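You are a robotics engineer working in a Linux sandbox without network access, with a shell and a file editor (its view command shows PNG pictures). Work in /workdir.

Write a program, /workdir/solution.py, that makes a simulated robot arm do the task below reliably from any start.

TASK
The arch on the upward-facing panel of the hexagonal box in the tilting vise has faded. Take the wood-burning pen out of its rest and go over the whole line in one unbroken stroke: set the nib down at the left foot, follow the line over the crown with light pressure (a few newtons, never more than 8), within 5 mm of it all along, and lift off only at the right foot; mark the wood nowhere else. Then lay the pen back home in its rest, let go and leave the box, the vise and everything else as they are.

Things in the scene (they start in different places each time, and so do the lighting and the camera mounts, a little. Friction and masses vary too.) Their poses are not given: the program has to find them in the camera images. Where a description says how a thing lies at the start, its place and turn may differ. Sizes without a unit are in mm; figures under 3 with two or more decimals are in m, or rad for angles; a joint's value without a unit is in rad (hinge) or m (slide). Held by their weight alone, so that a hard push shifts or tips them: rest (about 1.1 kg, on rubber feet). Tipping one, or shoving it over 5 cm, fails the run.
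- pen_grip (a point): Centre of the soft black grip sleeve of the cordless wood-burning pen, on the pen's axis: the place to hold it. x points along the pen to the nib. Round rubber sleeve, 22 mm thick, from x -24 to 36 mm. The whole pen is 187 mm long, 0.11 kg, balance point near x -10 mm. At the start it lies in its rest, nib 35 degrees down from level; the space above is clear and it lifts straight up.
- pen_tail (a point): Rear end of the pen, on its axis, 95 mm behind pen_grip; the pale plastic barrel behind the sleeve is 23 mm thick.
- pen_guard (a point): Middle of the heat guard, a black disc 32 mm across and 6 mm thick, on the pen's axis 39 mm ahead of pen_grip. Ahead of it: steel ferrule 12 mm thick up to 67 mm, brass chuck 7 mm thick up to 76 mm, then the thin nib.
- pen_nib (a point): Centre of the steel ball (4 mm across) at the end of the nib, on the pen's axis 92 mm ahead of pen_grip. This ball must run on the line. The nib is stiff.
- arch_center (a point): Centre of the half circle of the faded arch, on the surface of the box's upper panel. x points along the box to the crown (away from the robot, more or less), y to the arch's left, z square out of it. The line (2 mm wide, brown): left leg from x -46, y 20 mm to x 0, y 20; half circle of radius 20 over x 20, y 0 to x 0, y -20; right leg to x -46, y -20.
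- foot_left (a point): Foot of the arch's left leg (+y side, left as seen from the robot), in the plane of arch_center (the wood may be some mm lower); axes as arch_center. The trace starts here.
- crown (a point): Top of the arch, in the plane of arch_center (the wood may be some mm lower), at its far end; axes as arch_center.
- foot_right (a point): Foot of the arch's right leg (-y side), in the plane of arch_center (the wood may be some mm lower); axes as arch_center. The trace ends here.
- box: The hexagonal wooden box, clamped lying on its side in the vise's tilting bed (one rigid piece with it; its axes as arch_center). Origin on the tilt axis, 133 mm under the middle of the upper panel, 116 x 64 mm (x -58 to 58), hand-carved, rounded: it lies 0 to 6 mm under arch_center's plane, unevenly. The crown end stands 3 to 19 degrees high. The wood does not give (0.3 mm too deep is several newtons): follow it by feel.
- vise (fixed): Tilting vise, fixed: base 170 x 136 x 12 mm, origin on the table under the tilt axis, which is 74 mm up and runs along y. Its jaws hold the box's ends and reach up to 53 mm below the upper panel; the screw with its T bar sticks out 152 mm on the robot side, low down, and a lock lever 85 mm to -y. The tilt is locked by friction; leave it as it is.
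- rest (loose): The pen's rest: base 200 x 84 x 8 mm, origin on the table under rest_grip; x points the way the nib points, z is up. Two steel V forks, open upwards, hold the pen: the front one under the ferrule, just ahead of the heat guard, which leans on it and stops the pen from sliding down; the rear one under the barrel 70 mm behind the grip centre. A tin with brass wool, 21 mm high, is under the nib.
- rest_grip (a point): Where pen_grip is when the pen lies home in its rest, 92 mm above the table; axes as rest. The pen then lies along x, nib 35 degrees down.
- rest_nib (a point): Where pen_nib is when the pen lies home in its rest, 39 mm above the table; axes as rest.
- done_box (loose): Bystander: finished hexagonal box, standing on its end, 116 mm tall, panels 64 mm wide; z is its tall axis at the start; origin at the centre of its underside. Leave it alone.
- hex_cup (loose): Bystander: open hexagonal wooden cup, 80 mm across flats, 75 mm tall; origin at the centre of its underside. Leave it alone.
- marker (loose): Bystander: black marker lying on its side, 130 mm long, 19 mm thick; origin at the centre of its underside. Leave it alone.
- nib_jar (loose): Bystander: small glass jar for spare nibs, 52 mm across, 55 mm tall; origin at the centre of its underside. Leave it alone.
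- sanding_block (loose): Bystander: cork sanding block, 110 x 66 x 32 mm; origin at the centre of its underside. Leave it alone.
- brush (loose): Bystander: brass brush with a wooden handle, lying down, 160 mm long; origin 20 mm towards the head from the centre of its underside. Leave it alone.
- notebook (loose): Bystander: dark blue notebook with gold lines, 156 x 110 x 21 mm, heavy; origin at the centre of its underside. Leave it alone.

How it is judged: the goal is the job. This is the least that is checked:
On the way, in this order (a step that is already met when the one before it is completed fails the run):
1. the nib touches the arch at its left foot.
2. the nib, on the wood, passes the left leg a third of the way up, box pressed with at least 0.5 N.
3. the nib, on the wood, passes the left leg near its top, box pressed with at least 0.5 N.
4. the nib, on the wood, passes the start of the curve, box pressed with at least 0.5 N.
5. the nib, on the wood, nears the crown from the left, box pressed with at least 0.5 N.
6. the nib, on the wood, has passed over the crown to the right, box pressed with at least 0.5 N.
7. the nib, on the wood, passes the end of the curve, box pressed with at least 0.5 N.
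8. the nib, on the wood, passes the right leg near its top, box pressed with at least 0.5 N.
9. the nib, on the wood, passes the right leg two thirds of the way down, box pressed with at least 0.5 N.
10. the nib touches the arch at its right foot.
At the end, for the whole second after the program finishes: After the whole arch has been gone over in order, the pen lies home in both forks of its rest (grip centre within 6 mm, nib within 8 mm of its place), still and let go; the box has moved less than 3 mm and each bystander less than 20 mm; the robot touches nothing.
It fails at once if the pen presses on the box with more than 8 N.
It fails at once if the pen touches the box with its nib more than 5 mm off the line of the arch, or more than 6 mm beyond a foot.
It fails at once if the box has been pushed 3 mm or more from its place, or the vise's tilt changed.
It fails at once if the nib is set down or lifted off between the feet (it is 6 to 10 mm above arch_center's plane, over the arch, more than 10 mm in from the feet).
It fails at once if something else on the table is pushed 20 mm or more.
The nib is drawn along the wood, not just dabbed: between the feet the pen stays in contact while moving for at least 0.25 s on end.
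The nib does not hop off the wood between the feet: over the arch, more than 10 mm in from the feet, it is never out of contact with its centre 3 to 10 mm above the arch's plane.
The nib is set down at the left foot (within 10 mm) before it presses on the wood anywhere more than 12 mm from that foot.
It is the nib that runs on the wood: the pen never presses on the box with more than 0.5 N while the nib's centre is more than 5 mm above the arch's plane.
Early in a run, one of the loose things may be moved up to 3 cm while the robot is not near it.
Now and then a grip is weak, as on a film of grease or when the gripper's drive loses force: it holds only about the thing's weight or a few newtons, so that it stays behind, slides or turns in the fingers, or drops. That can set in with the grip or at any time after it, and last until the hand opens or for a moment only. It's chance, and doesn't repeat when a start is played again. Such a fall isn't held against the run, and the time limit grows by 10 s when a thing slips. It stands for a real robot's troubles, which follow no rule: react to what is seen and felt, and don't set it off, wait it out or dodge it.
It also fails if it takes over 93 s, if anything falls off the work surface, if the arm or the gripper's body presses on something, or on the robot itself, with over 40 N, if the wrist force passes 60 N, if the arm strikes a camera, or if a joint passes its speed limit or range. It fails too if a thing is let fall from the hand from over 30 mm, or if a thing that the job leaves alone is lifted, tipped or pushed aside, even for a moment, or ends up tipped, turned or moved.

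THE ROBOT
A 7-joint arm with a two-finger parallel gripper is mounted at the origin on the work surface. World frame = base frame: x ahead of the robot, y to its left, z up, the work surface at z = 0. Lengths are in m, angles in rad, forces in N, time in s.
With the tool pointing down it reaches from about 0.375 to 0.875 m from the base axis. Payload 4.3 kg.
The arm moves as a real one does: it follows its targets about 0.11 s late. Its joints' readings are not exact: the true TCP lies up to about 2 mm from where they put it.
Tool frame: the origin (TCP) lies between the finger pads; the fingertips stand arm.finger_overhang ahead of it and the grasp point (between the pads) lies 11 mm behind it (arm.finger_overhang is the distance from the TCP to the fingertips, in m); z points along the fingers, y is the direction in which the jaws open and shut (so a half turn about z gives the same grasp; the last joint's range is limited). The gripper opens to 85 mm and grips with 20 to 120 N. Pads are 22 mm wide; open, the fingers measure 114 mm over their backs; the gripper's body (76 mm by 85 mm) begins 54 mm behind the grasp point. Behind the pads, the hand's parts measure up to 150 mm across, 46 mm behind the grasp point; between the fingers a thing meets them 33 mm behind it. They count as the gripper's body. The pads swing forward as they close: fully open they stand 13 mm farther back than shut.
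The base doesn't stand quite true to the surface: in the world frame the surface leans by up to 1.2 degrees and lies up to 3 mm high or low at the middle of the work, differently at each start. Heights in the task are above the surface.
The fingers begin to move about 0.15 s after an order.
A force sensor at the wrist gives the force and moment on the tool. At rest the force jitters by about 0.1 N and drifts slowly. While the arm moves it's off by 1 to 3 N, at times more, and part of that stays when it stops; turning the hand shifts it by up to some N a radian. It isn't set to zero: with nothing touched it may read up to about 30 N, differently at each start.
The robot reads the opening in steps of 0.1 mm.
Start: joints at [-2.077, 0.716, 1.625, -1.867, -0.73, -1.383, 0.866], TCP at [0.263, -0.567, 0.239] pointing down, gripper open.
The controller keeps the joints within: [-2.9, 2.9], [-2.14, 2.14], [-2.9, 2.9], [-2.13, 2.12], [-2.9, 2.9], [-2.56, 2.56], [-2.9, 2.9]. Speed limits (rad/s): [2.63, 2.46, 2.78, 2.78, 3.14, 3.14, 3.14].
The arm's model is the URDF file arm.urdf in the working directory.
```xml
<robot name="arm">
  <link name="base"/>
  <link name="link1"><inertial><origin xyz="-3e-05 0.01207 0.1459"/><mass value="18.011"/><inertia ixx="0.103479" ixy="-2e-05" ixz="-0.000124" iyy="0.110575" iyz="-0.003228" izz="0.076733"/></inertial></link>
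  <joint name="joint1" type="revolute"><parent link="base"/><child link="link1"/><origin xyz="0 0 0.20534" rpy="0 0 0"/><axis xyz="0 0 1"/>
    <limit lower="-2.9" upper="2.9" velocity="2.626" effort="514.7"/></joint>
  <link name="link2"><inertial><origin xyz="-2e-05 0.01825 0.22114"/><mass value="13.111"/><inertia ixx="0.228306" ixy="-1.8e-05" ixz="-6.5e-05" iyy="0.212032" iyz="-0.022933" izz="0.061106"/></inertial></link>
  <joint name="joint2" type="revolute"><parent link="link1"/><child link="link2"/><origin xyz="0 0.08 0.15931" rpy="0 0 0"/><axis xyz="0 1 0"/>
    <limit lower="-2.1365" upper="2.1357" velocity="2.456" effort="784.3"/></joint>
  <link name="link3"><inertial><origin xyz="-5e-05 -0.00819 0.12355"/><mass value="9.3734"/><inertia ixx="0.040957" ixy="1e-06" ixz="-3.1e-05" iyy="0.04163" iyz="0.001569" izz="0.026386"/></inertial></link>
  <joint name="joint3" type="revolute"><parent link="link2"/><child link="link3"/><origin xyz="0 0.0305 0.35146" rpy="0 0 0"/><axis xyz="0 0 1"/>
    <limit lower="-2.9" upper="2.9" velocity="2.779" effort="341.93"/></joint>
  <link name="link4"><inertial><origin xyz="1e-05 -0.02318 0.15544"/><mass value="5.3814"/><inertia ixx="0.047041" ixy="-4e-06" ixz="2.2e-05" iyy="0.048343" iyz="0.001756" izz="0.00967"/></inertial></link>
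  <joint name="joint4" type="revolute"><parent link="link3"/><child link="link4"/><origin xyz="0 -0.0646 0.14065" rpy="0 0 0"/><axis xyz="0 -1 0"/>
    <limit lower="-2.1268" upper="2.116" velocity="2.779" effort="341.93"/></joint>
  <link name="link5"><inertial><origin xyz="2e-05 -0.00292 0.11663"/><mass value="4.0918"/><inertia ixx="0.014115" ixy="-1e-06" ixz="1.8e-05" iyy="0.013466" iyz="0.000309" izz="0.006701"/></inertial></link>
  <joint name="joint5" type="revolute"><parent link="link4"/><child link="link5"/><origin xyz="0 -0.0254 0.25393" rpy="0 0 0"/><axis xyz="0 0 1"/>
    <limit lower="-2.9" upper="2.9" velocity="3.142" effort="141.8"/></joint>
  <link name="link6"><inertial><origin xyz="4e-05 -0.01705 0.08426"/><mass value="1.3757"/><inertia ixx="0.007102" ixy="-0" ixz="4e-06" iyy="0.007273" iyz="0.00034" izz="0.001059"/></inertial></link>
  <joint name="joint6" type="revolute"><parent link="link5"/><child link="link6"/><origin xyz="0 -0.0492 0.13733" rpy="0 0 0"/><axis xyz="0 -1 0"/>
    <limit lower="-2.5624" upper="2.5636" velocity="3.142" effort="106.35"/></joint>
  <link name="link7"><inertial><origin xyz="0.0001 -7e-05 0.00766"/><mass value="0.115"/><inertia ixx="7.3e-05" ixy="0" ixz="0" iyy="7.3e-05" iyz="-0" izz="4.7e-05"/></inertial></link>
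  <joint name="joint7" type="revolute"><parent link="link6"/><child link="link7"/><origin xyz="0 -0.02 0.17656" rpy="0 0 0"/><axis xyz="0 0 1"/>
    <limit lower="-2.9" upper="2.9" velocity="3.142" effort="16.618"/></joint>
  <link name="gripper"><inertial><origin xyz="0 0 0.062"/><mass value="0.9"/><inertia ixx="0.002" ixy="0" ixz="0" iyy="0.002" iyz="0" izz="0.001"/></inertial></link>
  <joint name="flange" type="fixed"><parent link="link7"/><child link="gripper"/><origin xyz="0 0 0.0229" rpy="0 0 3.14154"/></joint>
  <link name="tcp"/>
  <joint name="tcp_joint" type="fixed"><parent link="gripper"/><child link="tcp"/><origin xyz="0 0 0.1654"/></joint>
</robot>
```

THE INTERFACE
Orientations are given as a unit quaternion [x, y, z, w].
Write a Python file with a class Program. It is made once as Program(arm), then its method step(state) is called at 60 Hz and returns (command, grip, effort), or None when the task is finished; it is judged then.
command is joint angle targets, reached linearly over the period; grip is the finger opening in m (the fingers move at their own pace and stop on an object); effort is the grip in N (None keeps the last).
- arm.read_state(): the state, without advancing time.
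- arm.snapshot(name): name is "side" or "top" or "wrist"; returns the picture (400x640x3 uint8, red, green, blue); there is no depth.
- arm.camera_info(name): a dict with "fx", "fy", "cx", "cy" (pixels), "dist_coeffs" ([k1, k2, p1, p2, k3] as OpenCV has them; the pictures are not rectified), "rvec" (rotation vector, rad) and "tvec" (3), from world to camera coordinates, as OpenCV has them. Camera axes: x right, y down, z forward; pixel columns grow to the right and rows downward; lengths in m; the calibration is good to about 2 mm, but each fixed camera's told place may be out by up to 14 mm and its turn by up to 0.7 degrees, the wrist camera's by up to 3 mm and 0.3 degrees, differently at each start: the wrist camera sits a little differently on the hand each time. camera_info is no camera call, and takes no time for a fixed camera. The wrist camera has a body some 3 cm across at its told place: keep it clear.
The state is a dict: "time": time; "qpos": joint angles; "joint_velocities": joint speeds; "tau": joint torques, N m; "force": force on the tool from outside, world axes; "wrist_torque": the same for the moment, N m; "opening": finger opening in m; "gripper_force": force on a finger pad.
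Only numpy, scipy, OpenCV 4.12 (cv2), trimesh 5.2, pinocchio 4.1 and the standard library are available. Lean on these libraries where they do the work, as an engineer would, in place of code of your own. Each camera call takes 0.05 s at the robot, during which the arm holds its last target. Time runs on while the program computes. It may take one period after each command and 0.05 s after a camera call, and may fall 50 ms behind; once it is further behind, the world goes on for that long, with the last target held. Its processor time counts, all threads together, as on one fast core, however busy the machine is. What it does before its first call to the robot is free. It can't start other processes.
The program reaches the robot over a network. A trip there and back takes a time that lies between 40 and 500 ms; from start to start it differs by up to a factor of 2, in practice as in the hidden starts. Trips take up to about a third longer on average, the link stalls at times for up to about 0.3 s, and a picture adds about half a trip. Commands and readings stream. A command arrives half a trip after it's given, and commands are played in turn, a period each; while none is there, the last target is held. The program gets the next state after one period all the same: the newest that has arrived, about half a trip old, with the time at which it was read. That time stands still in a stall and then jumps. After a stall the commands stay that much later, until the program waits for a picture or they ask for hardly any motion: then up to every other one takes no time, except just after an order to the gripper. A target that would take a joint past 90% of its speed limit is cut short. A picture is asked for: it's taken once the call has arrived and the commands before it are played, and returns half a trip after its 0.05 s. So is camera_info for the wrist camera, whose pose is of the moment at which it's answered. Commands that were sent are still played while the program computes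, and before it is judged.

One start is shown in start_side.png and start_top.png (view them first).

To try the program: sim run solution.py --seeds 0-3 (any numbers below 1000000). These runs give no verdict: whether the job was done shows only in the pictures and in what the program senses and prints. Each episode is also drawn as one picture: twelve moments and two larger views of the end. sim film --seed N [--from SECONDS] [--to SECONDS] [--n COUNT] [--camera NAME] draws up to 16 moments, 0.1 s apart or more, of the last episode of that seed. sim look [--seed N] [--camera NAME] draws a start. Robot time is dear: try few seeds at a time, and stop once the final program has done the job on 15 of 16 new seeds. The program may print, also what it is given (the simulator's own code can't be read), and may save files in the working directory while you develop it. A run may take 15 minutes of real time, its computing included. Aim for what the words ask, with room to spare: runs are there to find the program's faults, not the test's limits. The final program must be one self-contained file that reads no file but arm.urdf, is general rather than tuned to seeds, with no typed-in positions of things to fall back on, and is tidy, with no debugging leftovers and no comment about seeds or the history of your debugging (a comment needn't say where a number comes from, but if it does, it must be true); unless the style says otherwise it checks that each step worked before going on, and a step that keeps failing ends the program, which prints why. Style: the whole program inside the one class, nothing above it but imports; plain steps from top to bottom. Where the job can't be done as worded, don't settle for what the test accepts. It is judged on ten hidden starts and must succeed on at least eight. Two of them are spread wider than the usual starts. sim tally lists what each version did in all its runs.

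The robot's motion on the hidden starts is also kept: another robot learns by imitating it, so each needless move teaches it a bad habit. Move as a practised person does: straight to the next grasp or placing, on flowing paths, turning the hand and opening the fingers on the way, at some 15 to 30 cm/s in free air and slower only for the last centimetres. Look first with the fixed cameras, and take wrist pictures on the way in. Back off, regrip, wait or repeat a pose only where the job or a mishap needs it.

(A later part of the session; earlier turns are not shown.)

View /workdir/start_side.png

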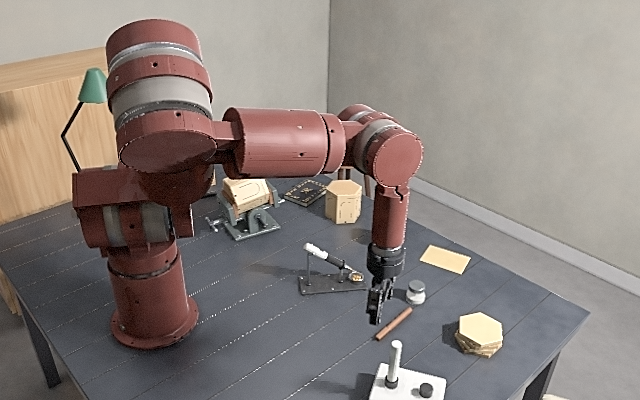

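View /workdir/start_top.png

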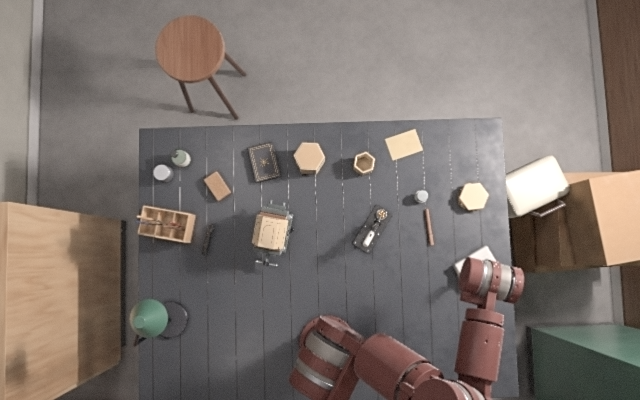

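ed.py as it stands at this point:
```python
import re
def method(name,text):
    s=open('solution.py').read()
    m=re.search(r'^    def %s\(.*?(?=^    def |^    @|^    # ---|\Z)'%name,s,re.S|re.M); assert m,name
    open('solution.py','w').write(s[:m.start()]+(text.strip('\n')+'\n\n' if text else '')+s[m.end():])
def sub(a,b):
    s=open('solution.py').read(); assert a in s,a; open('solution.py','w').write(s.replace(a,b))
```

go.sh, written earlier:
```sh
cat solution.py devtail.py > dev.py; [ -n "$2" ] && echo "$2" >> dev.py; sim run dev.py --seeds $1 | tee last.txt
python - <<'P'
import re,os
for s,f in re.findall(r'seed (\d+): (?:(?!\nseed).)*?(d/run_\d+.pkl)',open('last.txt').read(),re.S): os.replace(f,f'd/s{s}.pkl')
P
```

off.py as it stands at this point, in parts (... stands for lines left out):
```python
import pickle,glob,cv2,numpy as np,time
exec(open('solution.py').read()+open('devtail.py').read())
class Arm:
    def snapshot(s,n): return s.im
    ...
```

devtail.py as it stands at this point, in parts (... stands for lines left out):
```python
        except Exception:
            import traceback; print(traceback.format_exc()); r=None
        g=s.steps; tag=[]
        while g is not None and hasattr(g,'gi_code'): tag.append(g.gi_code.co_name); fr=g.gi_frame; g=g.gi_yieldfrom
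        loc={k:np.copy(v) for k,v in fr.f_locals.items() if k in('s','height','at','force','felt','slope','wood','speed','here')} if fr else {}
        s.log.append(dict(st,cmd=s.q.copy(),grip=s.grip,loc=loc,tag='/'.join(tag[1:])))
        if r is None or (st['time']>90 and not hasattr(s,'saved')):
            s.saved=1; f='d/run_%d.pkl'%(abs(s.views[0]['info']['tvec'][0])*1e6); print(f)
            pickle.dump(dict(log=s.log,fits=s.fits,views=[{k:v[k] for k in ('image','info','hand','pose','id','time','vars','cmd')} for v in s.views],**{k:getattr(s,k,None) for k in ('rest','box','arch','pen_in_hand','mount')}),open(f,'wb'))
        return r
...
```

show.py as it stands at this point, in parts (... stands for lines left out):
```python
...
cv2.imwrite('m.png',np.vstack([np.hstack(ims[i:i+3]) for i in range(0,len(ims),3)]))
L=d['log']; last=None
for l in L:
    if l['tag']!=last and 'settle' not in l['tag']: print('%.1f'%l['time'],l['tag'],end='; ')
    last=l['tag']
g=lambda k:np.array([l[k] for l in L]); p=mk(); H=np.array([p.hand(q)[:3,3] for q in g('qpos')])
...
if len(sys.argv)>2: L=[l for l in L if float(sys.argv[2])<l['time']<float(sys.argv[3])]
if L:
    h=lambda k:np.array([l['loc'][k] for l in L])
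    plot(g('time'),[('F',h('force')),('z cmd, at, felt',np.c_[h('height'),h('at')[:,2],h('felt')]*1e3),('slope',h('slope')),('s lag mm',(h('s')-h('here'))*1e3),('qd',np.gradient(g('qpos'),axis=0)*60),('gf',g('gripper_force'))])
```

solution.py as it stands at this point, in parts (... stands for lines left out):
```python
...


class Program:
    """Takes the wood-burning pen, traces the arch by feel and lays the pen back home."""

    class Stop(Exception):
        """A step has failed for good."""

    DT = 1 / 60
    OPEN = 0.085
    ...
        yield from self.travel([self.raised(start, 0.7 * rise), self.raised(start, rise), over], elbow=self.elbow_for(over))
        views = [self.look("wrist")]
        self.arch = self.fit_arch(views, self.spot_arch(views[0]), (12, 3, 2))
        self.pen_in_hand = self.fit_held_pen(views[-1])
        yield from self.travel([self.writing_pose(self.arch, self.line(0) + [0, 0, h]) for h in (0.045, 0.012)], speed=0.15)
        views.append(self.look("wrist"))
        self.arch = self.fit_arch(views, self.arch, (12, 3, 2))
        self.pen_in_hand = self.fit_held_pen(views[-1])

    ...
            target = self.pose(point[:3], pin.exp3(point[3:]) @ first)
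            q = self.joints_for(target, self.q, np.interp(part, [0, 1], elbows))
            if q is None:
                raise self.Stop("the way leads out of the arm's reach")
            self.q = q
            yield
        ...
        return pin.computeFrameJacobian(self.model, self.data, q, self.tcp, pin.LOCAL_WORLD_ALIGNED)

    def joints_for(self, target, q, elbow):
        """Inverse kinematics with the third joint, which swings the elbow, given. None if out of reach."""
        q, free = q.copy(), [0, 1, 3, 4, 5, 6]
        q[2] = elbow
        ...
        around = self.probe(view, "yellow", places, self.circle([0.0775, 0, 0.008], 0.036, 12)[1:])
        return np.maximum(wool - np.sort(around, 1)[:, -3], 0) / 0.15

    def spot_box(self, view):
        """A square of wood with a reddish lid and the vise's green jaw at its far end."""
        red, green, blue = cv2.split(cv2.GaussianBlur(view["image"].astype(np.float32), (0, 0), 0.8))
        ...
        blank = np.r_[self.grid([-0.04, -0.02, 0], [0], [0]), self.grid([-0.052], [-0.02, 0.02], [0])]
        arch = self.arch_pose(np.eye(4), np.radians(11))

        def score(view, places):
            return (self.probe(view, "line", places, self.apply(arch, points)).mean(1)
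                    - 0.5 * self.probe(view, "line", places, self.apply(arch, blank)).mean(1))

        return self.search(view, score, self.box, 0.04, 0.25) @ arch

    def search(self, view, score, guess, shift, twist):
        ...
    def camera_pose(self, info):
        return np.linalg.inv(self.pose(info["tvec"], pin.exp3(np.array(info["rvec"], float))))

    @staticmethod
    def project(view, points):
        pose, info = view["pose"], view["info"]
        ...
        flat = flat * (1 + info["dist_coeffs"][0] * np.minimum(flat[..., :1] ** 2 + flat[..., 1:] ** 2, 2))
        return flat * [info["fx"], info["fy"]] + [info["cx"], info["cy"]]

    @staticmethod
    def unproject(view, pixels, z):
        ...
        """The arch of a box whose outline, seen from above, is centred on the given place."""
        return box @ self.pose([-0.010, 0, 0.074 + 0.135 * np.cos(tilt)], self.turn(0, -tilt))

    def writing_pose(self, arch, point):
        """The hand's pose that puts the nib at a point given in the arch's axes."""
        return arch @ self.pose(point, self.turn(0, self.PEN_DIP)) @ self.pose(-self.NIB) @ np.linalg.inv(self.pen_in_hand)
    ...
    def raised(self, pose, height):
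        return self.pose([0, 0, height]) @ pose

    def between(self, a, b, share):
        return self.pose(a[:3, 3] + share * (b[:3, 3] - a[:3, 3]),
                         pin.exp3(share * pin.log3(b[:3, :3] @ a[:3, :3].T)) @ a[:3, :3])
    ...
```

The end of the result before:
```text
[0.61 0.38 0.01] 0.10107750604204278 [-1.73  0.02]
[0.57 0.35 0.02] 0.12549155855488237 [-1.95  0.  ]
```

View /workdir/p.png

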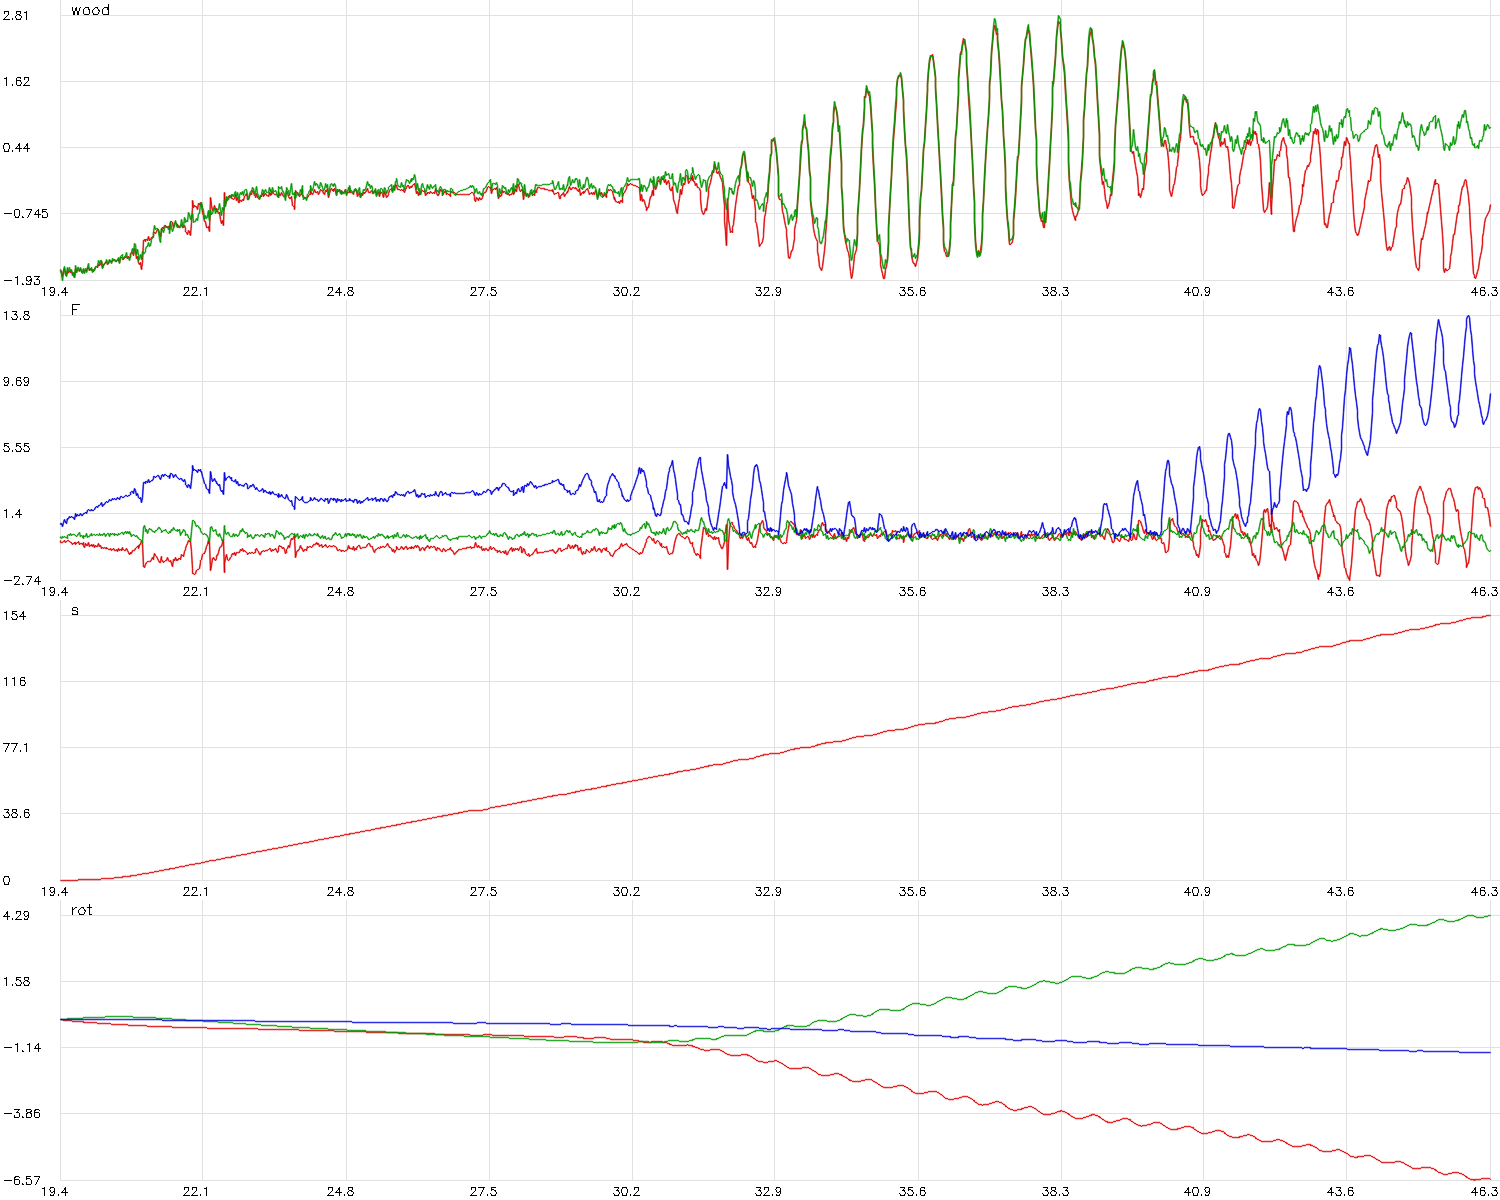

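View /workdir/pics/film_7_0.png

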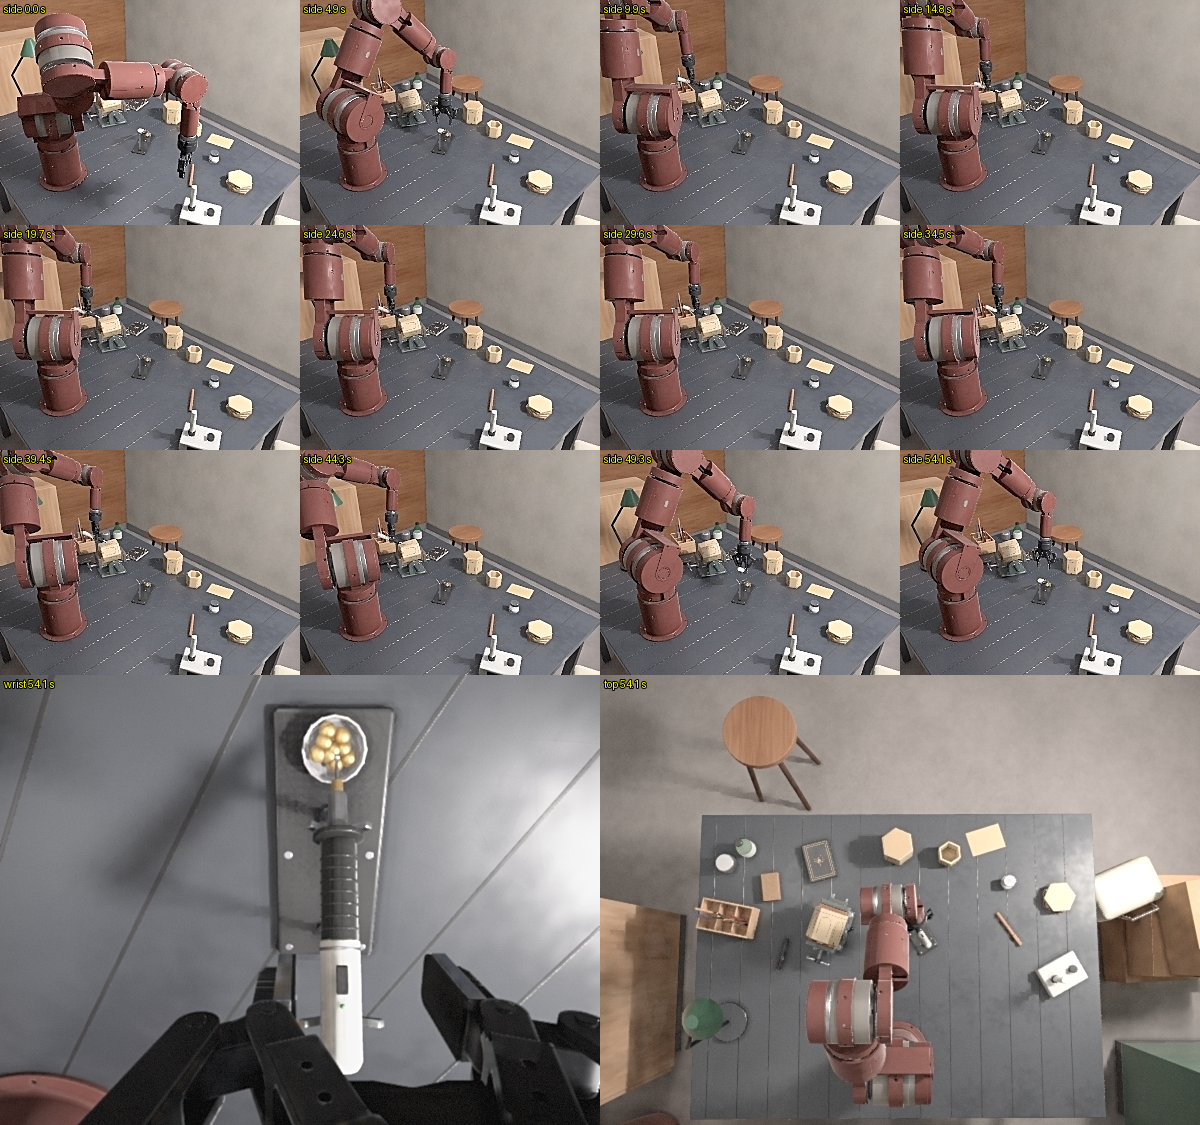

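```bash
cd /workdir; cat > head.txt <<'E'
import itertools

import cv2
import numpy as np
import pinocchio as pin
from scipy import ndimage
from scipy.interpolate import BSpline
from scipy.optimize import nnls
from scipy.spatial.transform import Rotation


class Program:
    """Takes the wood-burning pen, traces the arch by feel and lays the pen back home.

    job() lists the steps. Steps that take time are generators which yield once per control period.
    Poses are 4x4 matrices; units are m, rad, N and s.
    """

    class Stop(Exception):
        """A step has failed for good."""

    class Loose(Exception):
        """The pen is still in the hand, but not held well enough to draw with."""

    class Lost(Exception):
        """The pen is neither in the hand nor known to be in its rest."""

    DT = 1 / 60
    TRIES = 5

    # The hand.
    WIDE_OPEN = 0.085
    AJAR = 0.048
    EFFORT = 80
    DOWN = np.diag([1.0, -1.0, -1.0])
    TRAVEL_SPEED = 0.28
    CLOSE_SPEED = 0.12

    # The pen, in its own axes. Its round parts are (from x, to x, radius); a part without length is a rim.
    PEN_DIP = np.radians(35)
    HOLD_AT = -0.010
    NIB = np.array([0.092, 0, 0])
    BARREL = [(-0.088, -0.030, 0.0115)]
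    COLLAR = [(-0.024, -0.024, 0.0115)]
    RIBS = [(x, x, 0.011) for x in (0.003, 0.010, 0.017, 0.024)]
    SLEEVE_AND_GUARD = [(0.010, 0.032, 0.0106), (0.037, 0.037, 0.0157), (0.038, 0.040, 0.0157), (0.041, 0.041, 0.0155)]
    POINT = [(0.048, 0.065, 0.0058), (0.067, 0.067, 0.0045), (0.069, 0.075, 0.0034), (0.076, 0.076, 0.0028),
             (0.079, 0.088, 0.001)]

    # The rest, in its own axes.
    TIN = np.array([0.0775, 0, 0.021])
    SCREWS = np.array([[x, y, 0.009] for x in (-0.001, -0.086) for y in (-0.032, 0.032)])

    # The arch and the stroke.
    LEG = 0.046
    RADIUS = 0.020
    LENGTH = 2 * LEG + np.pi * RADIUS
    PRESSURE = 3.0
    GIVE = 0.00045  # m/N by which the nib rises as the pen flexes in the pads
    STROKE_SPEED = 0.010
    JOINT_CREEP = 0.006  # least joint speed in the stroke, so that no joint sticks

    def __init__(self, arm):
        cv2.setNumThreads(1)
        self.arm = arm
        self.model = pin.buildModelFromUrdf("arm.urdf")
        self.data = self.model.createData()
        self.tcp = self.model.getFrameId("tcp")
        self.random = np.random.default_rng(0)
        self.pen_in_rest = self.pose([0, 0, 0.092], self.turn(0, self.PEN_DIP))
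        self.pen_on_table = self.pose([0, 0, 0.0147], self.turn(0, np.radians(-2)))
        self.grip = self.WIDE_OPEN
        self.holding = False
        self.traced = False
        self.steps = self.job()

    def step(self, state):
        self.state = state
        try:
            next(self.steps)
        except StopIteration:
            return None
        except self.Stop as reason:
            print(f"Stopped: {reason}.")
            return None
        return self.q, self.grip, self.EFFORT

    # ---------------------------------------------------------------- the job

    def job(self):
        self.survey()
        yield from self.approach_rest()
        for _ in range(self.TRIES):
            try:
                if self.pen is None:
                    yield from self.find_pen()
                if not self.pen_is_home():
                    yield from self.take_pen()
                    yield from self.lay_pen_home()
                if not self.traced:
                    yield from self.take_pen()
                    yield from self.burn_arch()
                    yield from self.lay_pen_home()
            except self.Lost as reason:
                print(f"At {self.state['time']:.1f} s {reason}; looking for it.")
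                self.pen = None
                continue
            if self.traced:
                print("Done: the arch is traced and the pen is home.")
                return
        raise self.Stop(f"the pen could not be kept hold of in {self.TRIES} tries")

    def survey(self):
        """Finds the rest and the box roughly, from above."""
        self.q = np.array(self.state["qpos"])
        self.wrist_info = self.arm.camera_info("wrist")
        self.mount = np.linalg.inv(self.hand(self.q)) @ self.camera_pose(self.wrist_info)
        top = self.look("top")
        self.box = self.spot_box(top)
        self.rest_guesses = self.spot_pens(top, self.pen_in_rest, self.loaded_rest_score, np.radians(100))

    def approach_rest(self):
        """Comes down over the pen, measuring it from afar and again from close by."""
        for guess in self.rest_guesses:
            grasp = self.writing_grasp(guess @ self.pen_in_rest)
            over = self.backed_off(grasp, 0.20)
            yield from self.travel([self.raised(self.between(self.hand(self.q), over, 0.4), 0.06), over],
                                   elbow=self.elbow_for(grasp, over))
            far = self.look("wrist")
            if self.measure_rest(far, guess, loaded=True):
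                break
        else:
            raise self.Stop("the pen and its rest were not found")
        yield from self.travel([self.backed_off(self.writing_grasp(self.rest @ self.pen_in_rest), 0.065)])
        near = self.look("wrist")
        self.calibrate_camera([far, near])
        if not self.measure_rest(near, self.rest, loaded=True):
            raise self.Stop("the pen and its rest could not be made out from close by")
        self.pen = self.rest @ self.pen_in_rest

    def take_pen(self):
        """Grips the sleeve at the balance point, and grips afresh if the fingers do not press."""
        home = self.pen_is_home()
        grasp = self.writing_grasp(self.pen) if home else self.pickup_grasp(self.pen)
        self.grip = self.AJAR
        if not (yield from self.travel([grasp], self.CLOSE_SPEED if home else 0.05, halt=self.bump_sense())):
            raise self.Lost("the hand met something on the way to the pen")
        for _ in range(3):
            self.grip = 0.0
            firm = yield from self.wait_for(self.pads_press, 1.0)
            if not 0.016 < self.state["opening"] < 0.026:
                raise self.Lost("the fingers missed the pen")
            if firm:
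                self.holding = True
                self.gripped_as = self.pen_in_hand = np.linalg.inv(grasp) @ self.pen
                self.slip = np.zeros(5)
                return
            yield from self.let_go()
        raise self.Stop("the gripper does not build up its force")

    def burn_arch(self):
        """One try at the stroke. A pen that works loose has to go back to its rest to be gripped afresh."""
        try:
            yield from self.approach_arch()
            self.plan_stroke()
            if (yield from self.touch_down()):
                yield from self.draw()
            yield from self.lift_off()
            if not self.traced:
                raise self.Loose("the pen gives way in the fingers")
        except self.Loose as reason:
            print(f"At {self.state['time']:.1f} s {reason}; taking it back to grip it afresh.")

    def approach_arch(self):
        """Carries the pen to just above the left foot, measuring arch and nib in the same pictures on the way."""
        start = self.hand(self.q)
        rough = self.arch_pose(self.box, np.radians(14))
        beside = 0.055 if start[1, 3] > self.box[1, 3] else -0.055
        over = self.writing_pose(rough, [0.025, beside, 0.08])
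        yield from self.travel([self.raised(start, 0.06), self.raised(start, 0.13), self.gate(start, over), over],
                               elbow=self.elbow_for(over, self.writing_pose(rough, self.line(0))))
        whole = self.look("wrist")
        self.check_hold(whole)
        self.measure_arch([whole], self.spot_arch(whole))
        hover = self.line(0) + [0, 0, 0.018]
        for _ in range(3):
            way = [self.writing_pose(self.arch, hover + [0, 0, 0.025]), self.writing_pose(self.arch, hover)]
            yield from self.travel(way, 0.18, halt=lambda: not self.pads_press())
            feet = self.look("wrist")
            self.check_hold(feet)
            self.measure_arch([whole, feet], self.arch)
            if np.linalg.norm(self.nib_at(self.q) - hover) < 0.005:
                return
        raise self.Loose("the pen keeps shifting in the fingers")

    def plan_stroke(self):
        """Chooses the way in which each joint is to turn throughout the stroke.

        A joint that reverses sticks and then jumps, which moves the nib by a millimetre or two. The ball nib
        leaves the hand free to turn a little, so the arch can be drawn without any joint reversing.
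        """
        self.along = 0.0
        self.attitude = self.hand(self.q)[:3, :3]
        path = [self.line(0) + [0, 0, height] for height in (0.018, 0.006, 0.003)]
        path += [self.line(s) for s in np.linspace(0, self.LENGTH, 11)]
        period = self.LENGTH / 10 / self.STROKE_SPEED
        velocities = np.diff(path, axis=0) / period

        def rehearse(senses, velocities):
            q, total = self.q, 0.0
            for velocity in velocities:
                rates, strain = self.one_way_rates(q, velocity, senses)
                q, total = q + period * rates, total + strain ** 2
            return total + np.maximum(np.abs(q) - self.model.upperPositionLimit + 0.15, 0).sum()

        choices = np.array(list(itertools.product((-1.0, 1.0), repeat=7)))
        promising = sorted(choices, key=lambda senses: rehearse(senses, velocities[1:2]))[:24]
        self.senses = min(promising, key=lambda senses: rehearse(senses, velocities))

    def touch_down(self):
        """Lowers the nib onto the left foot, zeroing the force on the way. Tells whether the wood was felt."""
        height = self.nib_at(self.q)[2]
        forces = [self.arm.read_state()["force"]] * 16
        while height > -0.009:
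            height -= np.clip(2 * (height - 0.004), 0.0025, 0.015) * self.DT
            yield from self.steer(self.line(0) + [0, 0, height])
            forces.append(self.state["force"])
            self.no_force = np.mean(forces[-60:-15], 0)
            if (np.mean(forces[-3:], 0) - self.no_force) @ self.arch[:3, 2] > (0.7 if height < 0.005 else 1.5):
                return True
        return False

    def draw(self):
        """Draws on to the right foot. After a slip it measures the pen anew, without lifting it, and carries on."""
        gave_way = 0
        for _ in range(6):
            firm = yield from self.follow_line()
            if firm and self.along >= self.LENGTH:
                self.traced = True
                return
            print(f"At {self.state['time']:.1f} s the pen slipped, {1000 * self.along:.0f} mm along the line.")
            seen = self.measure_held_pen(self.look("wrist"))
            yield
            gave_way = 0 if firm else gave_way + 1
            if gave_way == 2 or not seen or not self.pads_press():
                break
        yield from self.slide_to_foot()

    def follow_line(self):
        """Follows the line by feel up to its end or a slip. Tells whether the nib then presses on the wood."""
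        wood = expected = self.felt_wood()
        speed, slipped = 0.0, False
        give_up_at = self.state["time"] + 45
        while self.state["time"] < give_up_at:
            pressure = self.pressure()
            wood += 0.25 * (self.felt_wood() - wood)
            # The wood falls away only gently: if the hand sinks faster, the pen is turning in the fingers.
            expected = max(expected - (0.25 * speed + 0.0002) * self.DT, wood)
            sunk = expected - wood
            slipped = slipped or sunk > 0.0015 or not self.pads_press()
            # As the pen turns, the nib moves forward as well as up.
            forward = 0.0 if self.drawn_since_look() else self.GIVE * self.PRESSURE
            aim = self.line(self.along) + [-np.tan(self.PEN_DIP) * (forward + sunk), 0, wood - self.GIVE * self.PRESSURE]
            lead = np.linalg.norm((aim - self.nib_at(self.state["qpos"]))[:2])
            if sunk > 0.0035:
                return False
            if pressure > 0.6 * self.PRESSURE and (slipped or self.along >= self.LENGTH and lead < 0.002):
                return True
            # Slow down while the pressure is off, or the readings lag far behind.
            pace = min(np.interp(pressure, [0.8, 2.2, 4.2, 5.5], [0, 1, 1, 0]), np.interp(lead, [0.003, 0.005], [1, 0]))
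            speed += np.clip(pace * self.STROKE_SPEED - speed, -0.05 * self.DT, 0.012 * self.DT)
            self.along = min(self.along + speed * self.DT, self.LENGTH)
            yield from self.steer(aim)
        return False

    def slide_to_foot(self):
        """Leads a loose pen along the line to the nearer foot, where it can be lifted without marking the wood."""
        end = 0.0 if self.along < self.LENGTH / 2 else self.LENGTH
        height = self.nib_at(self.q)[2]
        wood = self.felt_wood()
        for s in np.linspace(self.along, end, 1 + int(abs(end - self.along) / self.STROKE_SPEED / self.DT)):
            wood += 0.25 * (self.felt_wood() - wood)
            height = max(height - 0.02 * self.STROKE_SPEED * self.DT, wood - self.GIVE * self.PRESSURE)
            yield from self.steer(self.line(s) + [0, 0, height])

    def lift_off(self):
        start = self.nib_at(self.q)
        for share in np.linspace(0, 1, 24):
            yield from self.steer(start + [0, 0, 0.004 * share ** 2])

    def lay_pen_home(self):
        """Carries the pen to its rest, measures both, lays it in the forks, lets go and checks how it lies."""
        start = self.hand(self.q)
        over = self.pose(self.rest[:3, :3] @ [0.012, 0, 0.075]) @ self.laying_pose()
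        way = [self.raised(over, 0.07), over]
        if np.linalg.norm((over - start)[:2, 3]) > 0.03:
            high = self.raised(start, max(0.32 - start[2, 3], 0.02))
            way = [self.between(start, high, 0.4), high, self.gate(over, high)] + way
        yield from self.travel(way, elbow=self.elbow_for(over, self.laying_pose(), *way))
        for _ in range(3):
            view = self.look("wrist")
            if not self.measure_rest(view, self.rest, loaded=False):
                print("The rest is hard to make out behind the pen; going by where it was last measured.")
            if not self.measure_held_pen(view) or abs(self.slip[3]) > 0.8:
                raise self.Stop("the pen has turned too far in the fingers to be laid in its rest")
            home, bumped, pressed = self.laying_pose(), self.bump_sense(), self.pads_press()
            if (yield from self.travel([self.raised(home, 0.05), self.raised(home, 0.03), home], self.CLOSE_SPEED,
                                       halt=lambda: bumped() or pressed and not self.pads_press())):
                break
            yield from self.travel([self.raised(self.hand(self.q), 0.02), self.raised(home, 0.07)])
        else:
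            raise self.Stop("the pen does not go down into its forks")
        yield from self.let_go()
        clear = self.backed_off(self.writing_grasp(self.rest @ self.pen_in_rest), 0.08)
        yield from self.travel([self.backed_off(home, 0.05), clear])
        view = self.look("wrist")
        self.measure_rest(view, self.rest, loaded=False)
        self.pen, found = self.fit_pen([view], self.rest @ self.pen_in_rest, [0.003, 0.001, 0.001, 0.015, 0.015])
        if found < 0.4 or not self.pen_is_home():
            raise self.Lost("the pen does not lie home in its rest")

    def find_pen(self):
        """Looks for the pen under the hand, then where the top camera suspects it; ends just above it."""
        yield from self.let_go()
        places = [self.hand(self.q)[:3, 3]]
        for _ in range(5):
            start = self.hand(self.q)
            x, y, _ = places.pop(0)
            vantage = self.pose([0, 0, 0], self.turn(np.arctan2(y, x)))
            vantage = vantage @ self.pose([np.clip(np.hypot(x, y) - 0.01, 0.36, 0.68), 0, 0.30], self.DOWN)
            yield from self.travel([self.raised(start, max(0.30 - start[2, 3], 0) * k) for k in (0.6, 1)] + [vantage],
                                   elbow=self.elbow_for(vantage))
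            far = self.look("wrist")
            pen, found = self.spot_stray_pen(far)
            if found > 0.5:
                grasp = self.pickup_grasp(pen)
                over = self.raised(grasp, 0.09)
                yield from self.travel([self.raised(over, max(0.30 - over[2, 3], 0) * k) for k in (1, 0.6)] + [over],
                                       elbow=self.elbow_for(grasp, self.raised(grasp, 0.28)))
                near = self.look("wrist")
                self.pen, found = self.fit_pen([far, near], pen, [0.004, 0.004, 0.008, 0.08, 0.03])
                if found < 0.5:
                    self.pen, found = self.spot_stray_pen(near)
                if found > 0.45:
                    return
            if not places:
                guesses = self.spot_pens(self.look("top"), self.pen_on_table, self.pen_score, np.pi)
                places = [self.rest[:3, 3]] + [guess[:3, 3] for guess in guesses]
                places.sort(key=lambda place: np.linalg.norm(place - start[:3, 3]))
        raise self.Stop("the pen is nowhere to be seen")

    # ---------------------------------------------------------------- feeling and checking

    def pads_press(self):
        return self.state["gripper_force"] > 0.7 * self.EFFORT

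    def pen_is_gone(self):
        return self.holding and self.state["opening"] < 0.010

    def pen_is_home(self):
        offset = np.linalg.inv(self.rest @ self.pen_in_rest) @ self.pen
        return np.linalg.norm(offset[:3, 3]) < 0.0045 and np.linalg.norm(self.apply(offset, self.NIB) - self.NIB) < 0.006

    def check_hold(self, view):
        if not self.measure_held_pen(view) or np.any(np.abs(self.slip[[0, 2, 3]]) > [0.012, 0.008, 0.25]):
            raise self.Loose("the pen has shifted far in the fingers")
        self.state = self.arm.read_state()
        if not self.pads_press():
            raise self.Loose("the pen is held only weakly")

    def bump_sense(self):
        """A test of whether the hand has run into something since now."""
        before = np.array(self.state["force"])
        return lambda: np.linalg.norm(self.state["force"] - before) > 10

    def pressure(self):
        return (self.state["force"] - self.no_force) @ self.arch[:3, 2]

    def felt_wood(self):
        """The height over the arch's plane at which the nib would just touch the wood."""
        return self.nib_at(self.state["qpos"])[2] + self.GIVE * self.pressure()

    # ---------------------------------------------------------------- moving

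    def wait_for(self, condition, seconds):
        """Holds still until the condition is met or the time is up; tells which."""
        end = self.state["time"] + seconds
        while not condition() and self.state["time"] < end:
            yield
        return condition()

    def let_go(self):
        self.holding, self.grip = False, self.AJAR
        if not (yield from self.wait_for(lambda: self.state["opening"] > 0.028, 2.0)):
            raise self.Stop("the fingers do not open")

    def travel(self, poses, speed=TRAVEL_SPEED, elbow=None, halt=lambda: False):
        """One flowing move to the last pose, rounding off the others. Brakes on halt(); tells whether it arrived."""
        poses = [self.hand(self.q)] + poses
        first = poses[0][:3, :3]
        points = np.array([np.r_[pose[:3, 3], pin.log3(pose[:3, :3] @ first.T)] for pose in poses])
        degree = min(2, len(points) - 1)
        curve = BSpline(np.r_[[0] * degree, np.linspace(0, 1, len(points) - degree + 1), [1] * degree], points, degree)
        marks = np.linspace(0, 1, 400)
        strides = np.diff(curve(marks) * [1, 1, 1, 0.2, 0.2, 0.2], axis=0)
        way = np.r_[0, np.cumsum(np.linalg.norm(strides, axis=1))]
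        elbows = [self.q[2], self.q[2] if elbow is None else elbow]
        ramp = 0.45
        duration = max(way[-1] / speed, abs(elbows[1] - elbows[0]), 0.2) + ramp
        times = np.linspace(0, duration, 400)
        shares = np.cumsum(np.sin(np.pi / 2 * np.minimum(np.minimum(times, duration - times) / ramp, 1)) ** 2)
        time, pace = 0.0, 1.0
        while time < duration and pace > 0:
            if pace < 1 or halt() or self.pen_is_gone():
                pace -= 1.5 * self.DT / speed
            time += max(pace, 0) * self.DT
            share = np.interp(time, times, shares / shares[-1])
            point = curve(np.interp(share * way[-1], way, marks))
            q = self.joints_for(self.pose(point[:3], pin.exp3(point[3:]) @ first), self.q, np.interp(share, [0, 1], elbows))
            if q is None:
                raise self.Stop("the way leads out of the arm's reach")
            periods = int(np.max(np.abs(q - self.q) / (0.75 * self.model.velocityLimit * self.DT))) + 1
            for self.q in np.linspace(self.q, q, periods + 1)[1:]:
                yield
        yield from self.wait_for(lambda: np.abs(self.state["qpos"] - self.q).max() < 0.004
                                 and np.abs(self.state["joint_velocities"]).max() < 0.04, 1.0)
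        if self.pen_is_gone():
            raise self.Lost("the pen has slipped out of the fingers")
        return pace == 1

    def steer(self, aim):
        """One period of moving the nib towards a point in the arch's axes, each joint turning its planned way."""
        if self.pen_is_gone():
            raise self.Lost("the pen has slipped out of the fingers")
        velocity = np.clip((aim - self.nib_at(self.q)) / self.DT, -0.02, 0.02)
        self.q = self.q + self.DT * self.one_way_rates(self.q, velocity, self.senses)[0]
        if np.any(np.abs(self.q) > self.model.upperPositionLimit - 0.01):
            raise self.Stop("a joint has reached the end of its range in the stroke")
        yield

    def one_way_rates(self, q, velocity, senses):
        """Joint speeds of the given signs that give the nib its velocity and turn the hand least, and their cost."""
        rotation, jacobian = self.hand(q)[:3, :3], self.jacobian(q)
        at_nib = jacobian[:3] - pin.skew(rotation @ self.apply(self.pen_in_hand, self.NIB)) @ jacobian[3:]
        rows = np.vstack([300 * at_nib, jacobian[3:], 0.25 * np.eye(7)]) * senses
        turn_back = 0.1 * pin.log3(self.attitude @ rotation.T)
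        wanted = np.concatenate([300 * self.arch[:3, :3] @ velocity, turn_back, np.zeros(7)])
        extra, strain = nnls(rows, wanted - rows.sum(1) * self.JOINT_CREEP)
        return senses * (self.JOINT_CREEP + extra), strain

    def joints_for(self, target, q, elbow):
        """Inverse kinematics with the third joint, which swings the elbow, given. None if out of reach."""
        q, free = q.copy(), [0, 1, 3, 4, 5, 6]
        q[2] = elbow
        for _ in range(25):
            at = self.hand(q)
            error = np.concatenate([target[:3, 3] - at[:3, 3], pin.log3(target[:3, :3] @ at[:3, :3].T)])
            if np.abs(error).max() < 1e-6:
                return q if np.all(np.abs(q) < self.model.upperPositionLimit - 0.01) else None
            change = np.linalg.solve(self.jacobian(q)[:, free], error)
            q[free] += change * min(1, 0.4 / np.abs(change).max())
        return None

    def elbow_for(self, *targets):
        """The most upright elbow with which the arm is neither folded up nor stretched out at any target."""
        def strain(elbow, target):
            guess = np.array([np.arctan2(target[1, 3], target[0, 3]), 0.6, 0, -1.6, 0, -1.0, 0])
            q = self.joints_for(target, guess, elbow)
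            return np.inf if q is None else max(0, abs(q[3] + 1.35) - 0.55)

        costs = {}
        for elbow in sorted(np.linspace(-1, 1, 9), key=abs):
            if elbow ** 2 < min(costs.values(), default=np.inf):
                costs[elbow] = elbow ** 2 + 100 * max(strain(elbow, target) for target in targets) ** 2
        return min(costs, key=costs.get)

    def hand(self, q):
        pin.framesForwardKinematics(self.model, self.data, np.asarray(q))
        return self.data.oMf[self.tcp].homogeneous

    def jacobian(self, q):
        return pin.computeFrameJacobian(self.model, self.data, q, self.tcp, pin.LOCAL_WORLD_ALIGNED)

    def nib_at(self, q):
        """Where the nib is, in the arch's axes."""
        return self.apply(np.linalg.inv(self.arch) @ self.hand(q) @ self.pen_in_hand, self.NIB)

    # ---------------------------------------------------------------- poses of the hand

    def writing_grasp(self, pen):
        """The hand on the pen, slanted so that the wrist camera sees the nib."""
        return pen @ self.pose([self.HOLD_AT, 0, 0], self.turn(0, np.radians(-25)) @ self.DOWN) @ self.pose([0, 0, 0.011])

    def pickup_grasp(self, pen):
        """The hand on a stray pen, shallow enough for the fingertips to clear the table."""
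        heading = self.turn(np.arctan2(pen[1, 0], pen[0, 0]), np.clip(np.arcsin(-pen[2, 0]) - 0.4, -0.2, 0.3))
        return self.pose(self.apply(pen, np.array([self.HOLD_AT, 0, 0])), heading @ self.DOWN) @ self.pose([0, 0, 0.001])

    def writing_pose(self, arch, point):
        """The hand with the nib at a point given in the arch's axes."""
        pen = arch @ self.pose(point, self.turn(0, self.PEN_DIP)) @ self.pose(-self.NIB)
        return pen @ np.linalg.inv(self.pen_in_hand)

    def laying_pose(self):
        """The hand with the pen a millimetre short of home, so that the guard comes down behind the front fork."""
        return self.rest @ self.pen_in_rest @ self.pose([-0.001, 0, 0.0007]) @ np.linalg.inv(self.pen_in_hand)

    def gate(self, low, high):
        """The pose, on the way between a low and a high one, from which the hand has to be up to clear the box."""
        distance = np.linalg.norm((high - low)[:2, 3])
        room = np.linalg.norm((self.box - low)[:2, 3]) - 0.28
        gate = self.between(low, high, np.clip(room / distance, 0, 0.5))
        return self.raised(gate, high[2, 3] - gate[2, 3])

    # ---------------------------------------------------------------- finding things roughly

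    def spot_pens(self, view, lie, score, twist):
        """The three likeliest places of a pen that lies as given, turned by up to twist from straight ahead."""
        barrel = self.apply(lie, np.array([-0.06, 0, 0]))
        size = 0.008 * view["info"]["fx"] / (view["pose"][2, 3] - barrel[2])
        blobs = cv2.GaussianBlur(view["pale"], (0, 0), size) - cv2.blur(view["pale"], (round(10 * size),) * 2)
        around = self.grid([-0.006, 0, 0.006], [-0.006, 0, 0.006], np.arange(-twist, twist, 0.1))
        places = (self.peaks(view, blobs, barrel[2], 25)[:, None] + around).reshape(-1, 3)
        places[:, :2] -= barrel[0] * np.c_[np.cos(places[:, 2]), np.sin(places[:, 2])]
        scores, guesses = score(view, places, lie), []
        while len(guesses) < 3 and scores.max(initial=0) > 0:
            guesses.append(self.best_place(places, scores))
            scores[np.linalg.norm(places[:, :2] - guesses[-1][:2, 3], axis=1) < 0.05] = 0
        return guesses

    def spot_stray_pen(self, view):
        """The pen's pose wherever it lies (on the table, in its rest or across it) and the share of it found."""
        lies = [self.pen_on_table, self.pen_in_rest, self.pose([0, 0, 0.045])]
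        guesses = [place @ lie for lie in lies for place in self.spot_pens(view, lie, self.pen_score, np.pi)]
        fits = [self.fit_pen([view], guess, [0.006, 0.005, 0.008, 0.08, 0.08]) for guess in guesses]
        return max(fits, key=lambda fit: fit[1], default=(None, 0.0))

    def pen_score(self, view, places, lie):
        """A pale barrel, darker on both sides, with a dark sleeve ahead of it."""
        def pale(xs, ys):
            return self.probe(view, "pale", places, self.apply(lie, self.grid(xs, ys, [0]))).mean(1)

        barrel = np.minimum(pale([-0.085, -0.07], [-0.004, 0.004]), pale([-0.06, -0.033], [-0.004, 0.004]))
        beside = np.maximum(pale([-0.085, -0.055, -0.035], [-0.021]), pale([-0.085, -0.055, -0.035], [0.021]))
        sleeve = pale([-0.015, -0.003, 0.012, 0.028], [0])
        return np.maximum(barrel - beside, 0) * np.maximum(barrel - sleeve, 0)

    def wool_score(self, view, places):
        """A lone yellow spot where the rest has its brass wool."""
        wool = self.probe(view, "yellow", places, self.circle(self.TIN, 0.011, 8)[1:]).mean(1)
        around = self.probe(view, "yellow", places, self.circle(self.TIN, 0.036, 12)[1:])
        return np.maximum(wool - np.sort(around, 1)[:, -3], 0)

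    def loaded_rest_score(self, view, places, lie):
        return self.pen_score(view, places, lie) * self.wool_score(view, places)

    def spot_rest(self, view, guess, loaded):
        """The rest near a guess: by the pen and the wool or, when it is empty, by the wool and the bright screws."""
        if loaded:
            return self.search(lambda places: self.loaded_rest_score(view, places, self.pen_in_rest), guess)
        dots = cv2.GaussianBlur(view["pale"], (0, 0), 2.5) - cv2.GaussianBlur(view["pale"], (0, 0), 6)
        view["dots"] = cv2.GaussianBlur(np.clip(dots, 0, 0.25), (0, 0), 3)
        return self.search(lambda places: self.wool_score(view, places)
                           * (0.1 + self.probe(view, "dots", places, self.SCREWS).mean(1)), guess)

E
python - <<'E'
s=open('solution.py').read()
s=open('head.txt').read()+s[s.index('    def spot_box'):]
open('solution.py','w').write(s)
from ed import *
sub('''            forward = 0.0 if self.drawn_since_look() else self.GIVE * self.PRESSURE
            aim = self.line(self.along) + [-np.tan(self.PEN_DIP) * (forward + sunk), 0, wood - self.GIVE * self.PRESSURE]
''','''            aim = self.line(self.along) + [-np.tan(self.PEN_DIP) * (flex + sunk), 0, wood - flex]
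''')
sub("        speed, slipped = 0.0, False\n","        flex = self.GIVE * self.PRESSURE\n        speed, slipped = 0.0, False\n")
sub('''            yield
            gave_way =''','''            yield
            # The picture shows the pen flexed; what is kept is its place without load.
            self.pen_in_hand = self.pen_in_hand @ self.pose([0, 0, -self.GIVE * self.pressure() / np.cos(self.PEN_DIP)])
            gave_way =''')
sub("        def score(view, places):\n            return (self.probe","        def score(places):\n            return (self.probe")
sub("self.search(view, score, self.box, 0.04, 0.25)","self.search(score, self.box)")
method('search','''
    def search(self, score, guess):
        """The best place on the table near a guess, on a coarse grid and then on a fine one."""
        for shift, count, twist in ((0.044, 23, 0.25), (0.006, 9, 0.09)):
            shifts = np.linspace(-shift, shift, count)
            places = self.grid(shifts, shifts, np.linspace(-twist, twist, 7))
            places += [*guess[:2, 3], np.arctan2(guess[1, 0], guess[0, 0])]
            guess = self.best_place(places, score(places))
        return guess
''')
method('fit_rest','''
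    def measure_rest(self, view, guess, loaded):
        """Updates the rest's pose, searching around the guess if it is not there. Tells whether it was seen."""
        rest, found = self.fit_rest(view, guess, loaded, [0.002, 0.002, 0.003 if loaded else 0.0005, 0.003, 0.003, 0.01])
        if found < 0.6:
            moved = self.raised(self.spot_rest(view, guess, loaded), guess[2, 3])
            elsewhere = self.fit_rest(view, moved, loaded, [0.004, 0.004, 0.004 if loaded else 0.001, 0.005, 0.005, 0.05])
            if elsewhere[1] > found + 0.1:
                rest, found = elsewhere
        if found > 0.45:
            self.rest = rest
        return found > 0.45

    def fit_rest(self, view, guess, loaded, spread):
        marks = [(self.circle(self.TIN, 0.0213, 28), 1)] + [(self.circle(screw, 0.003, 6), 0) for screw in self.SCREWS]
        parts = self.BARREL + self.COLLAR + self.POINT if loaded else []

        def outline(x, view):
            rest = guess @ self.nudge(x)
            return ([(self.apply(rest, line), kind) for line, kind in marks]
                    + self.pen_outline(rest @ self.pen_in_rest, view, parts))

        x, found = self.fit([view], outline, spread, (12, 3, 2))
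        return guess @ self.nudge(x), found
''')
method('fit_arch','''
    def measure_arch(self, views, guess):
        marks = [(np.array([self.line(s) for s in np.linspace(0.002, self.LENGTH - 0.002, 61)]), -1)]
        marks += [(self.line(s) + self.grid([0], np.linspace(-0.0005, 0.0005, 5), [0]), 0) for s in (0, self.LENGTH)]

        def outline(x, view):
            return [(self.apply(guess @ self.nudge(x), line), kind) for line, kind in marks]

        x, found = self.fit(views, outline, [0.004, 0.004, 0.008, 0.008, 0.1, 0.05], (12, 3, 2))
        if found < 0.7:
            raise self.Stop("the arch could not be made out")
        self.arch = guess @ self.nudge(x)
''')
method('fit_held_pen','''
    def measure_held_pen(self, view):
        """Updates the pen's slip (x, y, z, pitch, yaw) since it was gripped. Tells whether the pen was seen."""
        view = dict(view, pose=self.mount)

        def attempt(start, spread, reaches):
            def outline(x, view):
                pen = self.shifted_pen(self.gripped_as, start + x)
                ball = self.circle([0, 0, 0], 0.002, 16)[8:] @ view["pose"][:3, :3].T + self.apply(pen, self.NIB)
                ribs = [(line[::2], 1) for line, _ in self.pen_outline(pen, view, self.RIBS)]
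                return self.pen_outline(pen, view, self.COLLAR + self.SLEEVE_AND_GUARD + self.POINT) + ribs + [(ball, 0)]

            x, found = self.fit([view], outline, spread, reaches)
            return start + x, found

        last = self.slip * [1, 0, 1, 1, 0]
        slip, found = attempt(last, [0.0007, 0.0004, 0.0005, 0.005, 0.003], (4, 2))
        for pitch in (0, -0.2, 0.2, -0.4, 0.4, -0.6, -0.8):
            other = attempt(last + [0, 0, 0, pitch, 0], [0.005, 0.0004, 0.004, 0.08, 0.003], (28, 8, 2, 2))
            if other[1] > found + 0.06:
                slip, found = other
            if found > 0.5:
                break
        if found > 0.35:
            self.slip, self.pen_in_hand = slip, self.shifted_pen(self.gripped_as, slip)
        return found > 0.35

    def fit_pen(self, views, guess, spread):
        """The pose of a pen that is not in the hand, and the share of its outline that was found."""
        parts = self.BARREL + self.COLLAR + self.SLEEVE_AND_GUARD + self.POINT
        x, found = self.fit(views, lambda x, view: self.pen_outline(self.shifted_pen(guess, x), view, parts),
                            spread, (16, 3, 2))
        return self.shifted_pen(guess, x), found
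''')
s=open('solution.py').read()
i=s.rindex('    def writing_pose'); j=s.index('    @staticmethod',i)
s=s[:i]+'''    def shifted_pen(self, pen, x):
        """The pen moved by (x, y, z, pitch, yaw) about the place where it is held."""
        return pen @ self.pose([self.HOLD_AT, 0, 0]) @ self.nudge(np.insert(x, 3, 0)) @ self.pose([-self.HOLD_AT, 0, 0])

'''+s[j:]
s=s.replace("    def between(","    def backed_off(self, hand, distance):\n        return hand @ self.pose([0, 0, -distance])\n\n    def between(")
open('solution.py','w').write(s)
s=open('devtail.py').read()
s=s.replace("tag.append(g.gi_code.co_name); fr=g.gi_frame; g=g.gi_yieldfrom","tag.append(g.gi_code.co_name); fr=g.gi_frame if tag[-1]!='steer' else fr; g=g.gi_yieldfrom")
s=s.replace("('s','height','at','force','felt','slope','wood','speed','here')} if fr else {}","('aim','wood','speed','lead','sunk')} if fr else {}\n        if 'sunk' in loc: loc.update(s=s.along,at=s.nib_at(st['qpos']),force=(st['force']-s.no_force)@s.arch[:3,:3])")
s=s.replace("            s.saved=1;","""            S=[l for l in s.log if 'sunk' in l['loc']]
            if S:
                F=np.array([l['loc']['force'] for l in S]); k=np.array([l['loc']['s']>.001 for l in S]); k[-1]=True; W=np.array([l['loc']['wood'] for l in S])*1e3
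                print('stroke %.1f-%.1f Fn min %.1f |F| max %.1f wood %.1f [%.1f %.1f] sunk %.1f rot'%(S[0]['time'],S[-1]['time'],F[k,2].min(),np.linalg.norm(F,axis=1).max(),W[0],W.min(),W.max(),1e3*max(l['loc']['sunk'] for l in S)),57.3*s.arch[:3,:3].T@pin.log3(s.hand(S[-1]['qpos'])[:3,:3]@s.attitude.T),'tilt %.1f'%(57.3*np.arcsin(s.arch[2,0])))
            if getattr(s,'pen',None) is not None: print('pen off home',(np.linalg.inv(s.rest@s.pen_in_rest)@s.pen)[:3,3]*1e3,'slip',getattr(s,'slip',0)*1e3,'weak pad ticks',sum(l['hold'] and l['gripper_force']<50 for l in s.log))
            print(' '.join('%s:%.2f'%(n.split('_')[-1][:4],u) for n,u,_ in s.fits))
            s.saved=1;""").replace("grip=s.grip,","grip=s.grip,hold=s.holding,")
open('devtail.py','w').write(s)
s=open('show.py').read()
s=s.replace("'felt' in","'sunk' in").replace("'settle' not","'travel/wait' not")
s=s[:s.index("    plot(g('time'),[('F',h")]+"    plot(g('time'),[('F',h('force')),('z cmd, at, wood',np.c_[h('aim')[:,2],h('at')[:,2],h('wood')]*1e3),('speed',h('speed')*1e3),('lead, sunk',np.c_[h('lead'),h('sunk')]*1e3)])\n"
open('show.py','w').write(s)
E
bash go.sh 1-2; python show.py 1
```

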